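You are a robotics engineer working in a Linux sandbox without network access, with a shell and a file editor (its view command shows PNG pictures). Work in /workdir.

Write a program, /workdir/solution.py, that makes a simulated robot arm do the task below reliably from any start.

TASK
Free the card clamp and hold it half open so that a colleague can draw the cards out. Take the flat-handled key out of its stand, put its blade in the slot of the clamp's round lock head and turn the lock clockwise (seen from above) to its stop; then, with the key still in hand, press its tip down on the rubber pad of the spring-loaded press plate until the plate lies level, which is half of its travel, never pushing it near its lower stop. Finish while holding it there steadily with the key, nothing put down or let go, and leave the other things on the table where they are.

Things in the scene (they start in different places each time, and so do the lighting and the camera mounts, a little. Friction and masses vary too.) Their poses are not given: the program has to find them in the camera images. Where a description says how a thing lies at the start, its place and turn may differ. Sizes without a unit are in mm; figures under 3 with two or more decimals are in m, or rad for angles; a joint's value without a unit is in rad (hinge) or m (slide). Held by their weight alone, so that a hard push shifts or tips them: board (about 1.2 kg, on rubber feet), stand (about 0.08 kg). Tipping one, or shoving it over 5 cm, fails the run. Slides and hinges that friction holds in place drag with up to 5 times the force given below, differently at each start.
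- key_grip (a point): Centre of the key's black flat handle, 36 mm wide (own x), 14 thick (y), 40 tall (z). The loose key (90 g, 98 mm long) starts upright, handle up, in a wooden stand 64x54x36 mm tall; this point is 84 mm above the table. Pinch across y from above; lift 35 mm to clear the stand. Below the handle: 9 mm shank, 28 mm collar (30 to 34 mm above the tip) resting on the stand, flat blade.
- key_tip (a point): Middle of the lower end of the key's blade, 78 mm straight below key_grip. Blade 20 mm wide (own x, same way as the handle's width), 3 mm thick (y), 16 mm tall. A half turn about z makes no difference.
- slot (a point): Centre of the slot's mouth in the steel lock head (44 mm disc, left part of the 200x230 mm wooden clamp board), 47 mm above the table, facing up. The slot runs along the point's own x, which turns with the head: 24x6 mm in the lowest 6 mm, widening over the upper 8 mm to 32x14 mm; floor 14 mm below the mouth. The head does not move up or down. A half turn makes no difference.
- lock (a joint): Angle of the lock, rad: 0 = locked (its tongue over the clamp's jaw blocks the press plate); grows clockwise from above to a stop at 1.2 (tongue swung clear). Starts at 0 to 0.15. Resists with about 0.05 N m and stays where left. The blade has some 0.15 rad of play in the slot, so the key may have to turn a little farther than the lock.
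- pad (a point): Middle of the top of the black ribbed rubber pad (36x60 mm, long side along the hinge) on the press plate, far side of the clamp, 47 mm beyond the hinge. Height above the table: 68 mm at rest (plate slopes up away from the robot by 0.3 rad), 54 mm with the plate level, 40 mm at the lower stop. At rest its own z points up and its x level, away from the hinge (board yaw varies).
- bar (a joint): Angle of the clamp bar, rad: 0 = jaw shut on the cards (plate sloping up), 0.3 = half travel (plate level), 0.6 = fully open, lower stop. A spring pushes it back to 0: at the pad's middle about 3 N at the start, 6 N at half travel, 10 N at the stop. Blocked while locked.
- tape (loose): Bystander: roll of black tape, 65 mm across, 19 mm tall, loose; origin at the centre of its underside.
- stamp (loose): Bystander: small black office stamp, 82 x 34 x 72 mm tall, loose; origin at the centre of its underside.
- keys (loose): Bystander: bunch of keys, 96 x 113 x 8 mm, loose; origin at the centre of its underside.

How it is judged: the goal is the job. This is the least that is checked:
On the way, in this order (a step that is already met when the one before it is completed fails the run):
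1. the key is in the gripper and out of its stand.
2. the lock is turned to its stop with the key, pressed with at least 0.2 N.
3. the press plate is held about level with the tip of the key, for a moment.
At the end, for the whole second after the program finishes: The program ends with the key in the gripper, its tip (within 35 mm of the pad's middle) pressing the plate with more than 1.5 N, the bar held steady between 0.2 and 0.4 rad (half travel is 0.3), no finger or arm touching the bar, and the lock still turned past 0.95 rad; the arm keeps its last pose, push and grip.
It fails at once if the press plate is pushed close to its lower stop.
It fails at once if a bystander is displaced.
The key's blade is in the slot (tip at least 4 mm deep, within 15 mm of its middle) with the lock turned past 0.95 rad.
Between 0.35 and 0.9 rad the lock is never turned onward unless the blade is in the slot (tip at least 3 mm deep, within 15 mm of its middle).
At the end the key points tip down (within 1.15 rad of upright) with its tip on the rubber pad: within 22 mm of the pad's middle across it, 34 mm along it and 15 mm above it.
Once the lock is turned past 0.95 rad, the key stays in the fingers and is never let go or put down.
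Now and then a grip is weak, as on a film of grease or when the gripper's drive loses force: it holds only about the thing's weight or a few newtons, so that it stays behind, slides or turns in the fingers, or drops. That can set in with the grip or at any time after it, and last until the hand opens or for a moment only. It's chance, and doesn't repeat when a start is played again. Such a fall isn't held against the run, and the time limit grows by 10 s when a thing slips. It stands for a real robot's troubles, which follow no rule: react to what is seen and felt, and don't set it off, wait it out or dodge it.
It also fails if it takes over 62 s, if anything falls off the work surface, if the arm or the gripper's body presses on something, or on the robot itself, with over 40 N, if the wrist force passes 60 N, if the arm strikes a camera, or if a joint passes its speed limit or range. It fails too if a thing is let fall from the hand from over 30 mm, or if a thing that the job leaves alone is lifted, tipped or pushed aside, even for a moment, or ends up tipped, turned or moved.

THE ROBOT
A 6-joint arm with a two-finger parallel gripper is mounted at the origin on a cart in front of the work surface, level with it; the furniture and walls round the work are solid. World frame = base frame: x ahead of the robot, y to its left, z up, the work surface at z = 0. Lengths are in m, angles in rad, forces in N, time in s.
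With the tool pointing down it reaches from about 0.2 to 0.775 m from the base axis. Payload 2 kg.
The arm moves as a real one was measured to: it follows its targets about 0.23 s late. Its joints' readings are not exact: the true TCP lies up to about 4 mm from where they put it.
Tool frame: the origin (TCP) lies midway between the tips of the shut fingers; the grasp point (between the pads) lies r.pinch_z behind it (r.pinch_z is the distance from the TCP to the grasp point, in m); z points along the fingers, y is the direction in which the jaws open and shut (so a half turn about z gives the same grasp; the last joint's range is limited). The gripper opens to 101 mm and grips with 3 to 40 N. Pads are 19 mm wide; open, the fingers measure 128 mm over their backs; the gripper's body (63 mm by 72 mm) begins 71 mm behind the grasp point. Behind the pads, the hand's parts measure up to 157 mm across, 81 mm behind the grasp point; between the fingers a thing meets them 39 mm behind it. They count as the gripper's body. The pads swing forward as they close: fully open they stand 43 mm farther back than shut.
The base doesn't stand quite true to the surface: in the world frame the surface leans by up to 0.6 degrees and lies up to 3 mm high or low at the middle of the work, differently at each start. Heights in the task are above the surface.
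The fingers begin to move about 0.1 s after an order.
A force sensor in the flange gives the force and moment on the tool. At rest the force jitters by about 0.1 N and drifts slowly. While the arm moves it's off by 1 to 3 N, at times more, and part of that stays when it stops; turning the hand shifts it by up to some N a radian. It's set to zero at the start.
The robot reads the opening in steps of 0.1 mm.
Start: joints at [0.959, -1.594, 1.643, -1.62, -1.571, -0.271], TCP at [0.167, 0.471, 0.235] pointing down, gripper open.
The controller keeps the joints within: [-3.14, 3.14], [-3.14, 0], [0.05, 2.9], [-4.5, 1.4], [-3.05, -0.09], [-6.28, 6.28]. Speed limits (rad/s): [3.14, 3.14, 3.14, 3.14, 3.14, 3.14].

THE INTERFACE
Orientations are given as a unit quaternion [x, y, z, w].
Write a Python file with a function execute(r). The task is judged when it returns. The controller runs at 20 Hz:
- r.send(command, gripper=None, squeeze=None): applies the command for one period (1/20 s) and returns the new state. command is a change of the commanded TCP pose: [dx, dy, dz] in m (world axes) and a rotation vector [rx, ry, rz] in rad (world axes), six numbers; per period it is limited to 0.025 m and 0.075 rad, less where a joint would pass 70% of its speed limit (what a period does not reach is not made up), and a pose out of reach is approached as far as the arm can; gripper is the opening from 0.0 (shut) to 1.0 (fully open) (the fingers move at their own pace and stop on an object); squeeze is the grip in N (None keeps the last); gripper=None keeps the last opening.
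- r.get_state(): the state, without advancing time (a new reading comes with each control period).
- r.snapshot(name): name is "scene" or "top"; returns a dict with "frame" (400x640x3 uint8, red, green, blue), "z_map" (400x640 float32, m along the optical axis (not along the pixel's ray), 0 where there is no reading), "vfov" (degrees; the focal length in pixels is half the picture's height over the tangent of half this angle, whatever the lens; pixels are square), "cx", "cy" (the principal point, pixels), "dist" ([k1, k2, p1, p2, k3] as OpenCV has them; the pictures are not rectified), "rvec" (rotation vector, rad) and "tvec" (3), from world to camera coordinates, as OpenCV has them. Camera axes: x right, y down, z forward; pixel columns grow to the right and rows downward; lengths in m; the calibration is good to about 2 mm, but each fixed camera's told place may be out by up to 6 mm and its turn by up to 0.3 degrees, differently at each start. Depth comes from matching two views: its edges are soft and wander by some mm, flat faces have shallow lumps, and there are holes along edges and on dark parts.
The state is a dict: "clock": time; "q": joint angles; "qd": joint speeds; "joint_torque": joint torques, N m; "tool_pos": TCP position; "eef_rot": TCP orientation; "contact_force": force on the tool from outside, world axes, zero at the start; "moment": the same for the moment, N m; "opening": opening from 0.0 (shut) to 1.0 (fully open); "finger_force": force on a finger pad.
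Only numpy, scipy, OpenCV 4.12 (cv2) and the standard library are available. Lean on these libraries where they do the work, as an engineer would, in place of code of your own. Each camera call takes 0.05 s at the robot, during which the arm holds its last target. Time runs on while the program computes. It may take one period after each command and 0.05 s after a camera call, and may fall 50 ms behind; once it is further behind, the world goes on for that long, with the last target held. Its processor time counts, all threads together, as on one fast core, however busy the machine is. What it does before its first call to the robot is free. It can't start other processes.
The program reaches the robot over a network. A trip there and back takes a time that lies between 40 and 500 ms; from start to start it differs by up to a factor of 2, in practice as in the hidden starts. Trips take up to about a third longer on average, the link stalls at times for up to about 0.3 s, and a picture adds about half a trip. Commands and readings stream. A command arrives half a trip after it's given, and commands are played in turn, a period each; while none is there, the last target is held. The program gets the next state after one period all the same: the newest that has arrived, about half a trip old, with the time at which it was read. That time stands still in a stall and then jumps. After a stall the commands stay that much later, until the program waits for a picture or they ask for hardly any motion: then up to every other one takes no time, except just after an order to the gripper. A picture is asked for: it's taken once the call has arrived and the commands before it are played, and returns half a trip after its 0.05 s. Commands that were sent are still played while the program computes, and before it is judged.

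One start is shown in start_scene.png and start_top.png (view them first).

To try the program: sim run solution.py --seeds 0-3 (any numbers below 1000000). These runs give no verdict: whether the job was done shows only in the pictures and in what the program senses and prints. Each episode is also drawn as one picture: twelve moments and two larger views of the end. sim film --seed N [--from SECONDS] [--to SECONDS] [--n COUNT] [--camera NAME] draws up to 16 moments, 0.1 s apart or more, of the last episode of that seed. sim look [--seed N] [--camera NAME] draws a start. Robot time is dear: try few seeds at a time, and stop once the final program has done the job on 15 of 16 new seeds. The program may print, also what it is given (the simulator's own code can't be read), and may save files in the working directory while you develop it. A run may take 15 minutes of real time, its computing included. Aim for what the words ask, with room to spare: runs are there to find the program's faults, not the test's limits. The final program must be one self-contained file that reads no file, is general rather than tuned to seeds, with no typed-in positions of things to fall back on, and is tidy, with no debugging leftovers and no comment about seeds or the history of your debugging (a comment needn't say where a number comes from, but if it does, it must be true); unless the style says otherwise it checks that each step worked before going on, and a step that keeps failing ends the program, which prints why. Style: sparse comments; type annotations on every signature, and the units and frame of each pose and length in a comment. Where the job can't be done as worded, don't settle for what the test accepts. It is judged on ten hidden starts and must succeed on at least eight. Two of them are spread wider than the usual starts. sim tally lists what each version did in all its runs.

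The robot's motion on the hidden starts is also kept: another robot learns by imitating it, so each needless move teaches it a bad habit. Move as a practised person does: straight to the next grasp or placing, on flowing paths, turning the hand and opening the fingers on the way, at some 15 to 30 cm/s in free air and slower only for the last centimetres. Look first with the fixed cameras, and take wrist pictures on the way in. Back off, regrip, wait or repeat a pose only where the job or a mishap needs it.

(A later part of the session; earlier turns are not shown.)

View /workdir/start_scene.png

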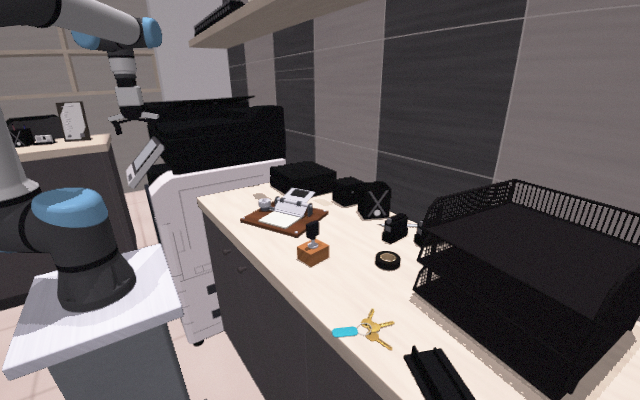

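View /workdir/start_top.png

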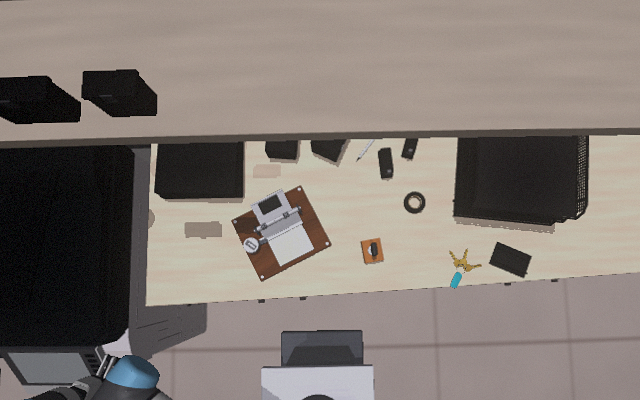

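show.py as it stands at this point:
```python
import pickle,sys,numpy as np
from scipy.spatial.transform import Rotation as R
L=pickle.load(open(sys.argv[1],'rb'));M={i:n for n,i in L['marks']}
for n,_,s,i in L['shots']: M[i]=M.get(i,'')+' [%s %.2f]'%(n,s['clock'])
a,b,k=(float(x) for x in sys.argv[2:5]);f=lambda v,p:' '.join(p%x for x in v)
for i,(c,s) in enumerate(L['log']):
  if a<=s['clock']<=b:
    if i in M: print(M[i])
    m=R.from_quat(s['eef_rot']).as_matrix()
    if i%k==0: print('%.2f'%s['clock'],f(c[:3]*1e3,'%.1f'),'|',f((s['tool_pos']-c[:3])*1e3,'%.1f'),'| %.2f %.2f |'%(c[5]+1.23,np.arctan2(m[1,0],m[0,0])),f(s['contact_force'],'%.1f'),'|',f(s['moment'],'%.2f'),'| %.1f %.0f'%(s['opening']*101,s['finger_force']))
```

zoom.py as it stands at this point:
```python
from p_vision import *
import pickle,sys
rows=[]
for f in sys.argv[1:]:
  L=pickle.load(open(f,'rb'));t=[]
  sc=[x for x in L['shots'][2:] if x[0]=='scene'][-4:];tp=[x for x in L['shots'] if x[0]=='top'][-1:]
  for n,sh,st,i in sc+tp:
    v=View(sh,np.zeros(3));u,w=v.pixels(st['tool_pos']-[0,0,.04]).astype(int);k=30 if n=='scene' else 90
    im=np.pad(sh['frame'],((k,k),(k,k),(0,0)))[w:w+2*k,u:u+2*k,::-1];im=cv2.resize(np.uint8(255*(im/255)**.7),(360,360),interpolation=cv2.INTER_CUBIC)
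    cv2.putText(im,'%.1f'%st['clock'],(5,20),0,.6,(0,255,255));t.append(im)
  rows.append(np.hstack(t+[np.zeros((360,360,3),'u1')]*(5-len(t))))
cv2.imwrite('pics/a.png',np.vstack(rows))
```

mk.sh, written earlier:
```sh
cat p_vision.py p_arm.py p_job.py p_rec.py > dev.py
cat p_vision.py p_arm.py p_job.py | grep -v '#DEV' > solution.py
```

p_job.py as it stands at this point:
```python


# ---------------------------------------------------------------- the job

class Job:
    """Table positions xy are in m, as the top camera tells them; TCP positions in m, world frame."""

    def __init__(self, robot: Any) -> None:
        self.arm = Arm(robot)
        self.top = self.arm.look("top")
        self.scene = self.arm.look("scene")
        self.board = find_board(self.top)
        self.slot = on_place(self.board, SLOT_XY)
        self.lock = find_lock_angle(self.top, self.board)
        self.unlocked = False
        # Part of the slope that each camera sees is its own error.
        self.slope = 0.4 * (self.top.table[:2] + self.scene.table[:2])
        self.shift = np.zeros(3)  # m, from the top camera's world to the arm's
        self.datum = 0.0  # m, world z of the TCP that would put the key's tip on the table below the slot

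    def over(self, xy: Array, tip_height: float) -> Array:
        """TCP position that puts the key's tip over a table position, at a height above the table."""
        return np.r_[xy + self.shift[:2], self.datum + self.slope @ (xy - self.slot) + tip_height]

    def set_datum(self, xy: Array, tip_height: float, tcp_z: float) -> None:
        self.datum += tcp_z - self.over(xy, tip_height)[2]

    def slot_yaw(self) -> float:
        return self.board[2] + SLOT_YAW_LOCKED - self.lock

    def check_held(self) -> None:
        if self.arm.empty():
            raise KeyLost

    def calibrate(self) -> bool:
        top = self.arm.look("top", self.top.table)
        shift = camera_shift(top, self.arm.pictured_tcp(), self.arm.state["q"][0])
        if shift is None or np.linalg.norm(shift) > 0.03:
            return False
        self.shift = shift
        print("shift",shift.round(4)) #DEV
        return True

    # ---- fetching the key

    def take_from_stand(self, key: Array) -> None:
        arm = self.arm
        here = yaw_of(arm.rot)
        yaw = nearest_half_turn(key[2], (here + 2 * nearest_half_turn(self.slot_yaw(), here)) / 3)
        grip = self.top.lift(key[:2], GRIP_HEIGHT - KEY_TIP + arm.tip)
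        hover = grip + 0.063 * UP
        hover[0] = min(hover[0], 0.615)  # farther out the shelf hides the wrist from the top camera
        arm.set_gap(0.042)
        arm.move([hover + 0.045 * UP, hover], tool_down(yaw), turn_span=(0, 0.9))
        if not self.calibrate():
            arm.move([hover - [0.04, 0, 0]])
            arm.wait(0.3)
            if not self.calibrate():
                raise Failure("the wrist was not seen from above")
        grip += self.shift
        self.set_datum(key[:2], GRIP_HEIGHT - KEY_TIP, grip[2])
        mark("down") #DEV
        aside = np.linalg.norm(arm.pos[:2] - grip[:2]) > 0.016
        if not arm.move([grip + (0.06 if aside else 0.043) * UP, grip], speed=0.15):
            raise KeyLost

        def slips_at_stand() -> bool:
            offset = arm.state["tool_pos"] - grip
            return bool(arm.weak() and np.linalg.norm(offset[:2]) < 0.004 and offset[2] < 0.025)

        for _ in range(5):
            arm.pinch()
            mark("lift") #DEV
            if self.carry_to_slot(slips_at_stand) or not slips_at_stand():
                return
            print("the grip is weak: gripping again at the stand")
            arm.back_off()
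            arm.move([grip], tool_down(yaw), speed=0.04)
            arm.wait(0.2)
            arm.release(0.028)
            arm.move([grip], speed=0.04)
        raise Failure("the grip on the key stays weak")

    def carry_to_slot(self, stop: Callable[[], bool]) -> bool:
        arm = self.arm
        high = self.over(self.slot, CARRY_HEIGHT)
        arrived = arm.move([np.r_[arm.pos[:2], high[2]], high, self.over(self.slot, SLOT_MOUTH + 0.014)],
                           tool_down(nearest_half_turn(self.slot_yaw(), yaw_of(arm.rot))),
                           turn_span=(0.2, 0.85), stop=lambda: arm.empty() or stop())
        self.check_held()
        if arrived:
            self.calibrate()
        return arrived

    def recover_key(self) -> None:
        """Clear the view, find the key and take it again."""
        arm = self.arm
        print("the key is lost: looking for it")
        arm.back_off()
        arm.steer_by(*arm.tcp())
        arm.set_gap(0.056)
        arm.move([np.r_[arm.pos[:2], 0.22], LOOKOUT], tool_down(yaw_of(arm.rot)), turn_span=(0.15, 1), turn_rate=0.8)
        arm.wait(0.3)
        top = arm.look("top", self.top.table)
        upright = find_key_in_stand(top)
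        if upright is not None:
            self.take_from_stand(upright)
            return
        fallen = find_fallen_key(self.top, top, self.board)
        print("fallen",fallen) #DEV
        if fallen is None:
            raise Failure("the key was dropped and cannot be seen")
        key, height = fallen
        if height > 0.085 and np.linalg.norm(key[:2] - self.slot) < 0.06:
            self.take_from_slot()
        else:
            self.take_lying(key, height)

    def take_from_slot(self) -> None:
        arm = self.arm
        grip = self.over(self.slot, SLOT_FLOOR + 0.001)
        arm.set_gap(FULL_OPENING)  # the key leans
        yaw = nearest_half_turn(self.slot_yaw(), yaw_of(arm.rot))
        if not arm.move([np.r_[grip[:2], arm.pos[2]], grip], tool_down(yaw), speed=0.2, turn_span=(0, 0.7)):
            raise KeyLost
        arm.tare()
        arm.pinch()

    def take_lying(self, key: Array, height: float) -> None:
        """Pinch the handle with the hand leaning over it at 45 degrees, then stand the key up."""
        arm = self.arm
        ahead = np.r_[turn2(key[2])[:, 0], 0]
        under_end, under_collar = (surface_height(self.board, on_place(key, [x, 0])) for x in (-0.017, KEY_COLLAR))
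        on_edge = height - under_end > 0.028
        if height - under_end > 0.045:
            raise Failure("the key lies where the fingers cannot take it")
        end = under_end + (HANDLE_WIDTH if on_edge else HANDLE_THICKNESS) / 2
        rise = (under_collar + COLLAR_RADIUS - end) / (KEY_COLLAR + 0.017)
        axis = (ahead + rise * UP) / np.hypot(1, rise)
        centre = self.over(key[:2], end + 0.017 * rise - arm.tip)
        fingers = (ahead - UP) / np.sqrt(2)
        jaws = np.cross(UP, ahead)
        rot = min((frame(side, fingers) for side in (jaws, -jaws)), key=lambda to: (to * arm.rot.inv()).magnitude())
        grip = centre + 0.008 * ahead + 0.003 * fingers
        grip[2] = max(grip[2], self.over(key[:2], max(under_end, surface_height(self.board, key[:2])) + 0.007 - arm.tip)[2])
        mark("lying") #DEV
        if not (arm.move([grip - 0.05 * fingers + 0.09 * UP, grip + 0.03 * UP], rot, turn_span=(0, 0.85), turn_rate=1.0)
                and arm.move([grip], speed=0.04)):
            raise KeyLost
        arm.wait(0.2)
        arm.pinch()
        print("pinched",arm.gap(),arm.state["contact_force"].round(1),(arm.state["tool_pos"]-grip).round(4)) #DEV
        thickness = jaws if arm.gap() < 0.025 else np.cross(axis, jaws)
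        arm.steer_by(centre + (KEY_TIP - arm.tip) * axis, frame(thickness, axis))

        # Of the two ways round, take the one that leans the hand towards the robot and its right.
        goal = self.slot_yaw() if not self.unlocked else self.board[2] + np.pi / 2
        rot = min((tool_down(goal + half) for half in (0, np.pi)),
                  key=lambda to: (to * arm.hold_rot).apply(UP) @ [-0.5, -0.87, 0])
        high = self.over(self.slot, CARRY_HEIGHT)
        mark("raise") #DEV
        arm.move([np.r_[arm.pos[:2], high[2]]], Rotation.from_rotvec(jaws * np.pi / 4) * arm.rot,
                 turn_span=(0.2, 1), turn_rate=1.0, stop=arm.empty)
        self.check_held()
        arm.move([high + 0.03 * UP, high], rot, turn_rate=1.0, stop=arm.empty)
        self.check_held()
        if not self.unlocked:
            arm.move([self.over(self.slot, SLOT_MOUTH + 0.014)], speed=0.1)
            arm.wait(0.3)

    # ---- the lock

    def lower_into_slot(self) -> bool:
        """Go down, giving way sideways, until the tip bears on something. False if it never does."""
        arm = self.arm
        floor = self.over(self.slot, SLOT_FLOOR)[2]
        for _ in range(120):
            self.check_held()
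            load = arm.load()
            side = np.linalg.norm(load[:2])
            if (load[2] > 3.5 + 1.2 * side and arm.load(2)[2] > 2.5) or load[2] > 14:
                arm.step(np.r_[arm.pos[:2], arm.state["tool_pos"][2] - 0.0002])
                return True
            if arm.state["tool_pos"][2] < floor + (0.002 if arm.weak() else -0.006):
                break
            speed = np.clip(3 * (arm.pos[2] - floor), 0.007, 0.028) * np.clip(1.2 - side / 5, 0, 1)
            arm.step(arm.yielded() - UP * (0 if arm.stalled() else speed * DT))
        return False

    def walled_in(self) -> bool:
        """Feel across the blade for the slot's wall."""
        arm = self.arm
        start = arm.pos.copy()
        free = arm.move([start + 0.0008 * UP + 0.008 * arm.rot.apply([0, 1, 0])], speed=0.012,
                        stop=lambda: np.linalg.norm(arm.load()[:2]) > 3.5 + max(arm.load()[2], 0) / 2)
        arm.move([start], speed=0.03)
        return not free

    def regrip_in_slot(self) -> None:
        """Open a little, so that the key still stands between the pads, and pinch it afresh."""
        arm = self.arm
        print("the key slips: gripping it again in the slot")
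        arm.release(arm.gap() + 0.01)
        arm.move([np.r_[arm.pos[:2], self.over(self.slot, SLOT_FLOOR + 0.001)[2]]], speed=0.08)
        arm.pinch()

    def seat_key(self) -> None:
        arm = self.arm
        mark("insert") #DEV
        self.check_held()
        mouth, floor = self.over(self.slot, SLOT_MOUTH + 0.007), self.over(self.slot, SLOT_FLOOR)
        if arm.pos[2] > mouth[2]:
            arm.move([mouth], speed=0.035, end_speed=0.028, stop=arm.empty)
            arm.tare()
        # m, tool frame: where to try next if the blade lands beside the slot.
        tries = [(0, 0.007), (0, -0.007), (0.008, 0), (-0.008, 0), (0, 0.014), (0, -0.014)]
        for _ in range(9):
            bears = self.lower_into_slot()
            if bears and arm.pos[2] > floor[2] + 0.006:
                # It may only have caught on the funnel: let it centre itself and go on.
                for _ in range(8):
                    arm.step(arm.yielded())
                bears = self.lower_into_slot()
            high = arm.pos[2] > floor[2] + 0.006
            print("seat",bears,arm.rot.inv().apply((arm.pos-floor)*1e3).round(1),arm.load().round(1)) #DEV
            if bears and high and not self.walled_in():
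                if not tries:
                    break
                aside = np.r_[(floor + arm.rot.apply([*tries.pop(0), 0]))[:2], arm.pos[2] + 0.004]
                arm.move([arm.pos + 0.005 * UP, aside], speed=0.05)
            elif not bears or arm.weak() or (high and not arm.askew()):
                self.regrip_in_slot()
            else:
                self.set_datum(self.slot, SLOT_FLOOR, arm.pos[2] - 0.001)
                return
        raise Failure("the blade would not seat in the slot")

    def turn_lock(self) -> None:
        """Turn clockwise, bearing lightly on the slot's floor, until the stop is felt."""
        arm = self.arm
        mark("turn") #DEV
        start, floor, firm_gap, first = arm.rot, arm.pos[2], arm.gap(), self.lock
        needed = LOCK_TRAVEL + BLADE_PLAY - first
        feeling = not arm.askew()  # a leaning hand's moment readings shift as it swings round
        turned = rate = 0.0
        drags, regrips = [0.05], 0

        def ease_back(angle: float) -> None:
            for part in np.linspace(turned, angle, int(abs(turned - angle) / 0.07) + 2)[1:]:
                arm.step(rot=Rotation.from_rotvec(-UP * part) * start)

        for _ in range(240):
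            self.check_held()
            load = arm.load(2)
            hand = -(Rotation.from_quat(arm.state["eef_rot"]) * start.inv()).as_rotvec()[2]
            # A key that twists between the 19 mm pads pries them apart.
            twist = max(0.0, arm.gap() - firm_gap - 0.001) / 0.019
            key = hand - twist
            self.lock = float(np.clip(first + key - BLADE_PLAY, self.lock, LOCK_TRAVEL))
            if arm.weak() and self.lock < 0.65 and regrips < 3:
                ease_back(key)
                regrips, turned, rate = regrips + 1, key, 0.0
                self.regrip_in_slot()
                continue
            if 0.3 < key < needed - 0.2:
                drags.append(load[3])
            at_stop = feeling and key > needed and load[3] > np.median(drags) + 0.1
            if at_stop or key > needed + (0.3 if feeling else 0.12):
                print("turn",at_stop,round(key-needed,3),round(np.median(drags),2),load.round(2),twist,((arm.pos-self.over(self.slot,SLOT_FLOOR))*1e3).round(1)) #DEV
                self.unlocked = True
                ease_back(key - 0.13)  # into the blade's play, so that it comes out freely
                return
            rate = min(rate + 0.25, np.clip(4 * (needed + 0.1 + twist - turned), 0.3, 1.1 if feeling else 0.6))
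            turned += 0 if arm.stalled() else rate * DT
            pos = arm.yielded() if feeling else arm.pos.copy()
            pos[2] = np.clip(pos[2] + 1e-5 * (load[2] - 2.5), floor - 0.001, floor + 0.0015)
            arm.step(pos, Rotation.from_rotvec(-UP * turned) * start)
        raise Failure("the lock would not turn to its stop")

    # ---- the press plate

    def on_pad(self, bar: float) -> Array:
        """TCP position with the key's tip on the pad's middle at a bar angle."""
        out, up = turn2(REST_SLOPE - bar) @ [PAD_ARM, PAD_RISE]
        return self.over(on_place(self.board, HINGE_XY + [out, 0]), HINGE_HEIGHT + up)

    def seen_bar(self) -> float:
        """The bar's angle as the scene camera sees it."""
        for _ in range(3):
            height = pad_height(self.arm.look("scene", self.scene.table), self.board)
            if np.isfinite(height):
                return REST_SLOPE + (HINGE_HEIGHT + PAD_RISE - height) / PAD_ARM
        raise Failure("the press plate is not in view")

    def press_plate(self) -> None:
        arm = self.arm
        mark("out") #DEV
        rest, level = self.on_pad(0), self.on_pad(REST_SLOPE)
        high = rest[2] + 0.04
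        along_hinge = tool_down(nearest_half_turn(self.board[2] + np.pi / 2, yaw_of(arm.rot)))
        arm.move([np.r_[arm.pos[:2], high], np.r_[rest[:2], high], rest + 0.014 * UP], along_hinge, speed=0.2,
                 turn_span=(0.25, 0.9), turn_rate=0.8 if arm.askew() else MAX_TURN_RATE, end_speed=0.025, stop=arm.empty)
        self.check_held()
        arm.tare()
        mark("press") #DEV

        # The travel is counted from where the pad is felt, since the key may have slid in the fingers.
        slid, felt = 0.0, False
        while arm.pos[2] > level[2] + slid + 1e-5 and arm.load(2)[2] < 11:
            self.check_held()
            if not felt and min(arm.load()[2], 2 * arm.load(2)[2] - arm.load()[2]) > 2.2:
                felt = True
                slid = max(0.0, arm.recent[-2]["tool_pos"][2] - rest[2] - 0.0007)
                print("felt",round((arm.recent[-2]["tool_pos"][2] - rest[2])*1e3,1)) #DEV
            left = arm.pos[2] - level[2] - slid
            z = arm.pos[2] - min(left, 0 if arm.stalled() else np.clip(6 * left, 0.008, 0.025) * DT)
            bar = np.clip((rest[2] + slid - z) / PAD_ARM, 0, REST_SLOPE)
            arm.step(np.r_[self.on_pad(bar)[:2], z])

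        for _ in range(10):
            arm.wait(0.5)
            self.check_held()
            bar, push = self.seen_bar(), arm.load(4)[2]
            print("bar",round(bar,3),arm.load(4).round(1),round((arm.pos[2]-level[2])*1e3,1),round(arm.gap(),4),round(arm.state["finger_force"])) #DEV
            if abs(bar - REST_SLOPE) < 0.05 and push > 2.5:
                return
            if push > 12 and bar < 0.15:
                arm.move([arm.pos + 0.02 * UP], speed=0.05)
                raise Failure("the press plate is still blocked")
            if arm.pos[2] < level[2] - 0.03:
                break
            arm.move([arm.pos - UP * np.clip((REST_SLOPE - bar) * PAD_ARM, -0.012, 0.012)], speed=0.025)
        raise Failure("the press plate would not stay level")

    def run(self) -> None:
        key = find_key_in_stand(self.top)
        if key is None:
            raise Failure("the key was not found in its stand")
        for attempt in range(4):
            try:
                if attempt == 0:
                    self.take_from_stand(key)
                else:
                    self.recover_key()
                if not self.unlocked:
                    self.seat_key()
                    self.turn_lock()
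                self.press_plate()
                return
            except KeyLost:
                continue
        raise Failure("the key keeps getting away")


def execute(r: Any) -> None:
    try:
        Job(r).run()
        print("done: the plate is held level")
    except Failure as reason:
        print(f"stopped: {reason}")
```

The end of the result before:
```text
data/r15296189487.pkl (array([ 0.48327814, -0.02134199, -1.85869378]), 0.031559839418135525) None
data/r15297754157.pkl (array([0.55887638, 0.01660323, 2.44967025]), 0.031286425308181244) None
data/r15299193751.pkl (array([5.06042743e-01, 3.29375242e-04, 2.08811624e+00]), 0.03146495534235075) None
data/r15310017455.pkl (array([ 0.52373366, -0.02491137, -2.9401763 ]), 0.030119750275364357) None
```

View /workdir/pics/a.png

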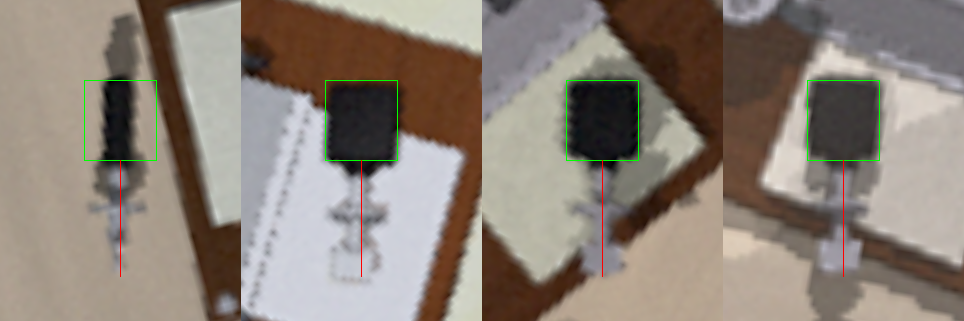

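```bash
cd /workdir; python3 - <<'E'
s=open('p_job.py').read()
a=s.index("        under_end, under_collar =");b=s.index("        fingers = (ahead")
s=s[:a]+'''        # The key rests on its collar and on some point of its handle.
        stations = np.array([KEY_COLLAR, -0.017, 0.0, 0.015])
        under = np.array([surface_height(self.board, on_place(key, [x, 0])) for x in stations])
        ground = under[1:].max()
        if height - ground > 0.045:
            raise Failure("the key lies where the fingers cannot take it")
        half = (HANDLE_WIDTH if height - ground > 0.025 else HANDLE_THICKNESS) / 2
        collar = under[0] + COLLAR_RADIUS
        rise = np.min((collar - under[1:] - half) / (KEY_COLLAR - stations[1:]))
        axis = (ahead + rise * UP) / np.hypot(1, rise)
        centre = self.over(key[:2], collar - KEY_COLLAR * rise - arm.tip)
'''+s[b:]
s=s.replace("max(under_end, surface_height(self.board, key[:2])) + 0.007","ground + 0.007")
open('p_job.py','w').write(s)
E
sh mk.sh; (cat dev.py; echo "_PICK=lambda n:('lift',16+n%13,'drop')") > inj.py; sim run inj.py --seeds 20-25 | grep -vE "drawn|shift|printed"
```

```text
seed 20: ran (30.01 s, 0.23 s of it while the program computed)
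  peaks (forces smoothed over 0.04 s; joint_speed as a share of its limit): {'wrist_N': 17.2, 'joint_speed': 0.57}
    inject ('lift', 19, 'drop')
    the key is lost: looking for it
    fallen (array([ 0.44676005, -0.07064769, -0.87949753]), 0.013586918865730716)
    pinched 0.03500431547619048 [ 2.5 -2.4  6.5] [ 0.0002 -0.0001  0.0006]
    seat True [ 2.6  0.4 -4. ] [ 0.8  1.1 11.9 -0.3]
    turn False 0.135 -0.91 [-6.12 -4.27  4.73 -1.21] 0.0 [2.5 0.7 2.5]
    felt 2.6
    bar 0.318 [0.3 0.6 6.4 0.1] 1.9 0.0345 37
    done: the plate is held level
    ff [(5.5, 8), (5.6, 35), (6.8, 0), (14.5, 32)] [('down', 4.2), ('lift', 5.7), ('lying', 10.2), ('raise', 14.6), ('insert', 19.1), ('turn', 21.2), ('out', 24.3), ('press', 26.8)]
    /workdir/data/r15615633338.pkl
seed 21: ran (34.93 s, 0.21 s of it while the program computed)
  peaks (forces smoothed over 0.04 s; joint_speed as a share of its limit): {'wrist_N': 25.59, 'joint_speed': 0.6}
    inject ('lift', 23, 'drop')
    the key is lost: looking for it
    fallen (array([ 0.50839549, -0.0223588 ,  0.72611898]), 0.030521341438001014)
    pinched 0.03445522817460318 [-0.3 -0.2  5.6] [ 0.0002 -0.      0.0004]
    seat True [ 0.  -0.6 -7.3] [ 0.9  0.3  5.6 -0.2]
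    seat False [0.  7.  8.2] [-0.8  0.3  4.3  0.2]
    the key slips: gripping it again in the slot
    seat True [ 0.   7.  -0.2] [-2.  -0.5  8.6  0.5]
    turn False 0.133 1.36 [-9.65 11.03  5.72  1.67] 0.0 [-0.3 -7.   2.5]
    felt 2.9
    bar 0.311 [-2.2  0.2  5.4 -0.3] 2.2 0.0353 38
    done: the plate is held level
    ff [(5.0, 37), (6.4, 0), (13.3, 37), (24.8, 6), (25.6, 37)] [('down', 3.7), ('lift', 5.1), ('lying', 9.6), ('raise', 13.4), ('insert', 19.8), ('turn', 26.2), ('out', 29.3), ('press', 31.8)]
    /workdir/data/r15615594302.pkl
seed 22: stopped at 11.78 s: the arm or the gripper's body pressed on something with over 40 N (arm wrist2 on wall_1_c0) (11.78 s, 0.23 s of it while the program computed)
  peaks (forces smoothed over 0.04 s; joint_speed as a share of its limit): {'wrist_N': 18.21, 'joint_speed': 0.44}
    inject ('lift', 25, 'drop')
    the key is lost: looking for it
    fallen (array([ 0.59184493, -0.05287629,  3.03140932]), 0.01919794277433463)
    ff [(5.3, 34), (6.8, 0)] [('down', 4.0), ('lift', 5.4), ('lying', 9.6)]
    /workdir/data/r15589380429.pkl
seed 23: ran (32.67 s, 0.17 s of it while the program computed)
  peaks (forces smoothed over 0.04 s; joint_speed as a share of its limit): {'wrist_N': 13.99, 'joint_speed': 0.5}
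    inject ('lift', 23, 'drop')
    the key is lost: looking for it
    fallen (array([0.51553926, 0.05820504, 1.65645973]), 0.03134214263639884)
    pinched 0.03418068452380952 [-2.6 -0.6  7.7] [ 0.0001 -0.      0.0003]
    seat True [-0. -0.  5.] [-2.2 -0.6 10.5  0.5]
    turn False 0.13 -0.09 [-4.5  -0.81  1.8  -0.73] 0.0 [0.  0.  2.5]
    felt 2.8
    bar 0.311 [-0.4 -0.2  6.  -0.1] 2.1 0.0342 37
    done: the plate is held level
    ff [(5.1, 7), (5.1, 37), (6.5, 0), (14.1, 25), (14.2, 36)] [('down', 3.8), ('lift', 5.2), ('lying', 9.6), ('raise', 14.2), ('insert', 21.7), ('turn', 24.1), ('out', 27.1), ('press', 29.5)]
    /workdir/data/r15612134395.pkl
seed 24: ran (32.37 s, 0.17 s of it while the program computed)
  peaks (forces smoothed over 0.04 s; joint_speed as a share of its limit): {'wrist_N': 43.59, 'joint_speed': 0.43}
    inject ('lift', 28, 'drop')
    the key is lost: looking for it
    fallen (array([ 0.44188334,  0.18986045, -1.4575469 ]), 0.031067067382121814)
    pinched 0.033906140873015876 [-2.2  1.3  6.4] [0.0002 0.     0.0004]
    seat True [ -0.2  -0.3 -16.6] [-0.9  0.4  9.9  0.1]
    seat True [ -0.1   6.6 -16.8] [-0.3  0.2  7.5  0.1]
    seat True [-0.  -7.  -2.9] [-0.5 -0.1  7.3  0.1]
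    turn False 0.124 0.3 [-9.21  3.49  0.98  0.22] 0.0 [-4.2  5.6  0.6]
    felt 6.5
    bar 0.129 [ 1.1  0.5 30.4  0.2] 7.3 0.0334 44
    stopped: the press plate is still blocked
    ff [(5.0, 35), (6.0, 12), (6.1, 44), (6.6, 0), (13.2, 36), (15.3, 18), (15.3, 44)] [('down', 3.7), ('lift', 5.1), ('lying', 9.3), ('raise', 13.3), ('insert', 17.7), ('turn', 23.7), ('out', 26.9), ('press', 29.4)]
    /workdir/data/r15636015605.pkl
seed 25: ran (32.49 s, 0.17 s of it while the program computed)
  peaks (forces smoothed over 0.04 s; joint_speed as a share of its limit): {'wrist_N': 36.68, 'joint_speed': 0.39}
    inject ('lift', 24, 'drop')
    the key is lost: looking for it
    fallen (array([ 0.54875192, -0.00826732, -2.67363669]), 0.03699938456464886)
    pinched 0.03500431547619048 [-0.7  0.8  4.1] [-0.     -0.      0.0003]
    seat True [ 0.   0.  -5.2] [-2.4  0.1 16.5  0.6]
    turn False 0.134 0.18 [-8.28  4.8   5.22  0.15] 0.0 [0.  0.  2.5]
    bar 0.074 [-2.8  1.  10.2  0.1] 0.0 0.035 37
    bar 0.087 [-3.8  1.2  6.4  0.1] 2.0 0.035 37
    bar 0.166 [-6.7  3.6 34.8  0.6] -8.1 0.035 39
    bar 0.136 [-6.7  2.4 14.3  0.2] -0.6 0.035 37
    stopped: the press plate is still blocked
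    ff [(5.3, 35), (6.8, 0), (13.6, 36)] [('down', 4.0), ('lift', 5.5), ('lying', 10.0), ('raise', 13.7), ('insert', 18.9), ('turn', 20.1), ('out', 23.1), ('press', 25.6)]
    /workdir/data/r15657038357.pkl
6 run
```

```bash
cd /workdir; python3 show.py data/r15657038357.pkl 13.5 27 5;  python3 show.py data/r15612134395.pkl 20 30 8; python3 zoom.py data/r15657038357.pkl data/r15636015605.pkl data/r15615594302.pkl
```

View /workdir/pics/a.png

```text
raise
13.70 543.4 -9.8 28.6 | -0.0 -0.0 -1.4 | 0.46 0.47 | -0.4 0.9 4.2 | 0.25 -0.41 -0.05 | 35.0 36
13.95 543.4 -9.8 52.1 | -0.1 0.0 -23.4 | 0.46 0.47 | -0.5 0.3 -1.1 | 0.66 -1.38 0.01 | 35.0 36
14.20 543.5 -9.7 77.5 | -0.1 -0.0 -31.6 | 0.46 0.47 | 0.2 1.0 -1.0 | 0.67 -1.34 0.01 | 35.0 36
14.45 543.8 -9.6 104.1 | -0.1 -0.1 -34.1 | 0.46 0.47 | -0.0 1.0 0.2 | 0.63 -1.30 0.01 | 35.0 36
14.70 543.7 -9.6 131.0 | 0.2 0.0 -34.9 | 0.46 0.47 | -1.4 0.1 -0.1 | 0.49 -1.05 0.02 | 35.0 36
14.95 543.3 -9.8 157.5 | 0.4 0.1 -34.7 | 0.46 0.47 | 1.2 1.4 0.6 | 0.29 -0.65 -0.00 | 35.0 36
15.20 543.1 -9.9 178.6 | 0.2 0.0 -29.0 | 0.46 0.47 | -0.6 -0.4 0.1 | 0.08 -0.24 -0.01 | 35.0 36
15.45 546.3 -6.3 182.1 | -3.2 -3.8 -10.0 | 0.47 0.47 | 0.0 -0.5 -0.3 | -0.02 -0.02 -0.00 | 35.0 36
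15.70 551.3 0.1 185.9 | -6.1 -7.4 -5.5 | 0.55 0.48 | 0.4 -0.4 -1.4 | -0.03 -0.01 -0.00 | 35.0 36
15.95 556.1 6.5 189.8 | -6.3 -8.0 -5.4 | 0.68 0.54 | -0.1 0.4 -1.5 | -0.10 0.03 0.00 | 35.0 37
16.20 560.6 12.9 193.7 | -6.2 -8.0 -5.5 | 0.85 0.65 | -0.5 0.4 -0.9 | -0.29 0.09 0.00 | 35.0 37
16.45 565.1 19.1 197.1 | -6.3 -7.7 -5.3 | 1.04 0.80 | -0.6 0.6 -1.4 | -0.53 0.12 0.01 | 35.0 37
16.70 569.7 25.1 199.7 | -6.6 -7.3 -4.6 | 1.23 0.97 | -1.0 1.0 0.7 | -0.85 0.11 -0.00 | 35.0 37
16.95 574.5 30.9 200.9 | -6.8 -7.1 -2.9 | 1.42 1.16 | 0.2 -0.4 -0.8 | -1.11 0.04 0.00 | 35.0 37
17.20 579.4 36.5 199.5 | -6.8 -7.1 0.4 | 1.57 1.35 | -0.5 0.9 -0.4 | -1.33 -0.10 0.01 | 35.0 37
17.45 583.1 40.6 193.7 | -5.3 -5.6 5.7 | 1.67 1.55 | -2.0 1.3 -1.6 | -1.48 -0.25 -0.01 | 35.0 37
17.70 584.2 41.7 185.2 | -2.2 -2.4 9.8 | 1.72 1.71 | -0.0 -0.5 -1.0 | -1.56 -0.37 -0.00 | 35.0 37
17.95 584.2 41.8 174.3 | -0.4 -0.5 13.5 | 1.72 1.81 | -0.4 0.0 -0.7 | -1.64 -0.46 -0.01 | 35.0 37
18.20 584.2 41.8 149.3 | 0.0 -0.1 28.5 | 1.72 1.83 | 0.4 0.8 -0.6 | -1.57 -0.42 0.01 | 35.0 37
18.45 584.2 41.8 131.0 | 0.1 -0.1 24.9 | 1.72 1.84 | -0.4 0.3 -1.1 | -1.61 -0.45 0.01 | 35.0 37
18.70 584.2 41.8 130.5 | -0.0 -0.0 5.8 | 1.72 1.83 | -0.4 -0.4 -1.7 | -1.67 -0.45 0.03 | 35.0 37
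insert
18.95 584.2 41.8 127.0 | -0.0 -0.0 4.2 | 1.72 1.84 | -0.1 0.2 -0.8 | -1.63 -0.45 0.01 | 35.0 37
19.20 584.2 41.8 119.3 | 0.0 -0.0 8.9 | 1.72 1.84 | 0.0 -0.2 0.2 | -1.61 -0.45 0.02 | 35.0 37
19.45 584.2 41.8 112.3 | -0.0 -0.0 9.0 | 1.72 1.84 | -0.5 -0.1 -0.7 | -1.62 -0.44 0.01 | 35.0 37
19.70 584.2 41.8 106.9 | -0.0 -0.0 7.4 | 1.72 1.84 | -0.0 0.5 -0.8 | -1.62 -0.45 0.02 | 35.0 37
19.95 584.2 41.8 104.5 | -0.0 -0.0 4.0 | 1.72 1.84 | 0.2 -0.4 1.1 | -1.13 -0.32 0.04 | 35.0 37
turn
20.20 584.3 41.8 108.2 | 0.2 0.0 -1.1 | 1.65 1.84 | -1.8 -5.1 25.0 | 3.91 1.86 0.87 | 35.0 39
20.45 584.5 41.8 109.0 | 0.1 0.0 -0.9 | 1.50 1.79 | -0.2 0.5 6.2 | 0.09 0.08 0.10 | 35.0 37
20.70 584.7 41.8 109.1 | 0.0 -0.0 -0.5 | 1.35 1.66 | -0.2 1.3 1.4 | -1.04 -0.04 0.10 | 35.0 37
20.95 585.0 41.8 109.1 | 0.1 -0.1 -0.3 | 1.20 1.51 | -0.8 -0.1 1.1 | -1.10 0.11 0.07 | 35.0 37
21.20 585.2 41.7 109.1 | 0.3 -0.2 -0.3 | 1.05 1.36 | -1.8 0.3 2.4 | -0.69 0.24 0.12 | 35.0 37
21.45 585.4 41.6 109.1 | 0.6 -0.3 -0.3 | 0.90 1.21 | 0.2 0.4 4.0 | -0.17 0.23 0.19 | 35.0 37
21.70 585.6 41.4 109.2 | 0.8 -0.3 -0.4 | 0.75 1.06 | -0.4 0.5 6.5 | 0.25 0.11 0.24 | 35.0 37
21.95 585.7 41.3 109.2 | 0.9 -0.3 -0.4 | 0.60 0.91 | -0.8 0.4 7.1 | 0.55 -0.09 0.26 | 35.0 37
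22.20 585.8 41.1 109.2 | 0.9 -0.2 -0.5 | 0.48 0.76 | -0.7 -0.3 8.8 | 0.76 -0.37 0.28 | 35.0 37
22.45 585.9 41.0 109.2 | 0.5 0.1 -0.3 | 0.40 0.64 | -0.2 1.2 5.8 | 0.29 -0.12 0.15 | 35.0 37
22.70 586.0 40.9 109.2 | 0.2 0.2 -0.1 | 0.33 0.55 | -0.7 0.4 4.6 | 0.01 0.33 0.18 | 35.0 37
22.95 585.9 41.0 109.2 | 0.3 0.1 -0.0 | 0.40 0.47 | -0.3 0.3 3.6 | -0.04 0.45 0.14 | 35.0 37
out
23.20 585.8 41.2 118.4 | 0.5 0.3 -9.7 | 0.51 0.50 | -0.6 -1.3 11.0 | 0.48 -1.28 -0.24 | 35.0 37
23.45 586.5 39.9 138.0 | -0.5 1.0 -23.6 | 0.51 0.61 | 1.1 0.2 -0.6 | -0.98 1.37 -0.02 | 35.0 37
23.70 589.3 34.2 156.5 | -2.9 5.9 -24.2 | 0.51 0.63 | -0.6 1.5 -1.0 | -0.97 1.34 0.01 | 35.0 37
23.95 595.3 22.3 170.9 | -6.5 13.1 -20.0 | 0.44 0.63 | -0.5 0.2 -0.8 | -0.99 1.33 -0.00 | 35.0 37
24.20 603.4 6.1 178.7 | -9.7 19.3 -12.4 | 0.29 0.58 | -1.0 -0.2 -1.7 | -0.91 1.36 -0.01 | 35.0 36
24.45 612.3 -11.7 181.0 | -11.1 22.2 -6.0 | 0.09 0.45 | -0.6 0.0 -0.7 | -0.72 1.47 -0.02 | 35.0 36
24.70 621.1 -29.5 180.6 | -11.3 23.1 -2.8 | -0.10 0.27 | 0.1 1.2 -1.4 | -0.45 1.58 -0.03 | 35.0 36
24.95 629.8 -47.2 178.1 | -11.1 22.9 0.2 | -0.24 0.08 | 0.1 0.1 0.2 | -0.15 1.64 -0.01 | 35.0 37
25.20 638.0 -63.5 170.9 | -10.5 21.4 6.5 | -0.30 -0.08 | 1.2 0.6 -1.6 | 0.12 1.63 -0.01 | 35.0 37
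25.45 641.8 -71.1 155.9 | -6.1 12.6 16.5 | -0.30 -0.16 | -0.1 0.9 -0.6 | 0.25 1.61 -0.02 | 35.0 37
press
25.70 641.8 -71.2 150.0 | -1.2 2.4 10.2 | -0.30 -0.18 | 0.3 0.3 -0.3 | 0.27 1.65 -0.04 | 35.0 37
25.95 641.8 -71.2 143.7 | -0.2 0.3 8.1 | -0.30 -0.19 | 0.2 1.1 -0.6 | 0.29 1.65 -0.03 | 35.0 37
26.20 643.3 -71.5 137.5 | -1.6 0.3 7.9 | -0.30 -0.19 | -0.1 0.7 -0.3 | 0.29 1.64 -0.03 | 35.0 37
26.45 645.5 -71.9 131.2 | -2.7 0.5 7.9 | -0.30 -0.19 | -0.1 1.0 -0.6 | 0.30 1.63 -0.01 | 35.0 37
26.70 646.3 -72.0 128.0 | -1.5 0.3 5.0 | -0.30 -0.19 | -0.3 0.7 -0.9 | 0.29 1.64 -0.02 | 35.0 37
26.95 646.4 -72.0 127.5 | -0.2 0.0 2.0 | -0.30 -0.18 | -1.7 0.9 5.4 | 0.10 0.55 0.02 | 35.0 37
20.38 594.7 104.9 189.7 | -1.8 -0.5 5.5 | -1.30 -1.36 | -6.3 -3.4 -1.4 | -1.42 -0.19 -0.09 | 34.2 37
20.78 594.8 104.9 171.6 | -0.2 -0.1 16.1 | -1.31 -1.46 | -7.1 -1.8 -1.2 | -1.41 -0.12 -0.10 | 34.2 37
21.18 594.8 104.9 135.0 | 0.1 -0.1 24.9 | -1.31 -1.47 | -7.3 -2.8 -2.2 | -1.43 -0.12 -0.08 | 34.2 37
21.58 594.8 104.9 132.8 | -0.0 -0.0 1.9 | -1.31 -1.47 | -7.0 -2.5 -2.4 | -1.44 -0.11 -0.10 | 34.2 37
insert
21.98 594.8 104.9 121.6 | 0.0 -0.0 8.0 | -1.31 -1.47 | -7.2 -3.0 -1.6 | -1.43 -0.11 -0.11 | 34.2 37
22.38 594.8 104.9 110.9 | -0.0 -0.0 7.6 | -1.31 -1.47 | -6.5 -1.9 -2.0 | -1.43 -0.12 -0.10 | 34.2 37
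22.78 594.8 104.9 106.4 | -0.0 -0.0 3.0 | -1.31 -1.47 | -7.4 -2.4 -2.0 | -1.44 -0.12 -0.11 | 34.2 37
23.18 594.8 104.9 103.6 | 0.0 -0.1 2.0 | -1.31 -1.47 | -6.4 -3.4 -1.8 | -1.64 -0.15 -0.10 | 34.2 37
23.58 594.8 104.9 100.9 | 0.0 -0.1 1.9 | -1.31 -1.47 | -6.9 -2.8 -1.9 | -1.65 -0.14 -0.10 | 34.2 37
23.98 594.8 104.9 98.1 | 0.0 -0.1 2.0 | -1.31 -1.47 | -7.0 -3.8 2.1 | -0.81 0.12 0.04 | 34.2 37
turn
24.38 594.9 104.9 100.4 | 0.4 -0.0 -0.4 | -1.47 -1.49 | -7.1 -3.4 4.7 | -0.19 0.21 0.05 | 34.2 37
24.78 595.0 104.9 100.6 | 0.6 -0.3 -0.2 | -1.71 -1.69 | -6.7 -3.9 2.7 | -0.82 0.15 0.07 | 34.2 37
25.18 595.1 104.8 100.8 | 0.8 -0.4 -0.2 | -1.95 -1.93 | -7.6 -2.9 4.1 | -0.45 0.17 0.00 | 34.2 37
25.58 595.2 104.8 101.1 | 0.9 -0.4 -0.3 | -2.19 -2.17 | -7.3 -3.1 3.6 | -0.55 -0.09 -0.33 | 34.2 37
25.98 595.3 104.7 101.3 | 0.8 -0.4 -0.4 | -2.43 -2.41 | -6.0 -3.5 3.4 | -0.95 -0.35 -0.81 | 34.2 37
26.38 595.3 104.6 101.3 | 0.6 -0.5 -0.3 | -2.59 -2.64 | -5.4 -3.6 2.9 | -1.46 -0.06 -1.10 | 34.2 37
26.78 595.3 104.6 101.3 | 0.3 -0.6 -0.1 | -2.71 -2.78 | -5.7 -3.3 0.1 | -1.54 0.71 -0.87 | 34.2 37
out
27.18 595.3 104.7 110.5 | 0.5 -0.2 -9.4 | -2.51 -2.77 | -6.6 -3.3 5.7 | -1.15 -0.17 -0.99 | 34.2 37
27.58 596.5 100.6 141.5 | -1.0 3.5 -22.0 | -2.51 -2.67 | -6.4 1.4 -3.4 | -0.59 1.29 -0.21 | 34.2 37
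27.98 602.3 82.1 165.5 | -4.3 14.0 -16.6 | -2.60 -2.68 | -4.9 0.7 -2.1 | -0.58 1.28 -0.22 | 34.2 37
28.38 611.3 53.2 173.7 | -6.4 20.8 -6.1 | -2.89 -2.84 | -6.3 1.8 -1.8 | -0.37 1.36 -0.21 | 34.2 37
28.78 620.6 23.1 172.9 | -6.6 21.6 -0.8 | -3.19 -3.13 | -5.4 2.5 -2.8 | 0.04 1.41 -0.21 | 34.2 37
29.18 629.5 -5.6 164.2 | -6.2 20.4 6.3 | -3.33 2.89 | -5.1 3.5 -1.4 | 0.40 1.36 -0.17 | 34.2 37
press
29.58 632.3 -14.4 145.4 | -1.4 4.7 11.6 | -3.33 2.80 | -4.1 2.1 -1.8 | 0.50 1.33 -0.20 | 34.2 37
29.98 632.3 -14.4 135.4 | -0.1 0.2 7.3 | -3.33 2.79 | -4.5 2.3 -1.9 | 0.52 1.33 -0.19 | 34.2 37
```

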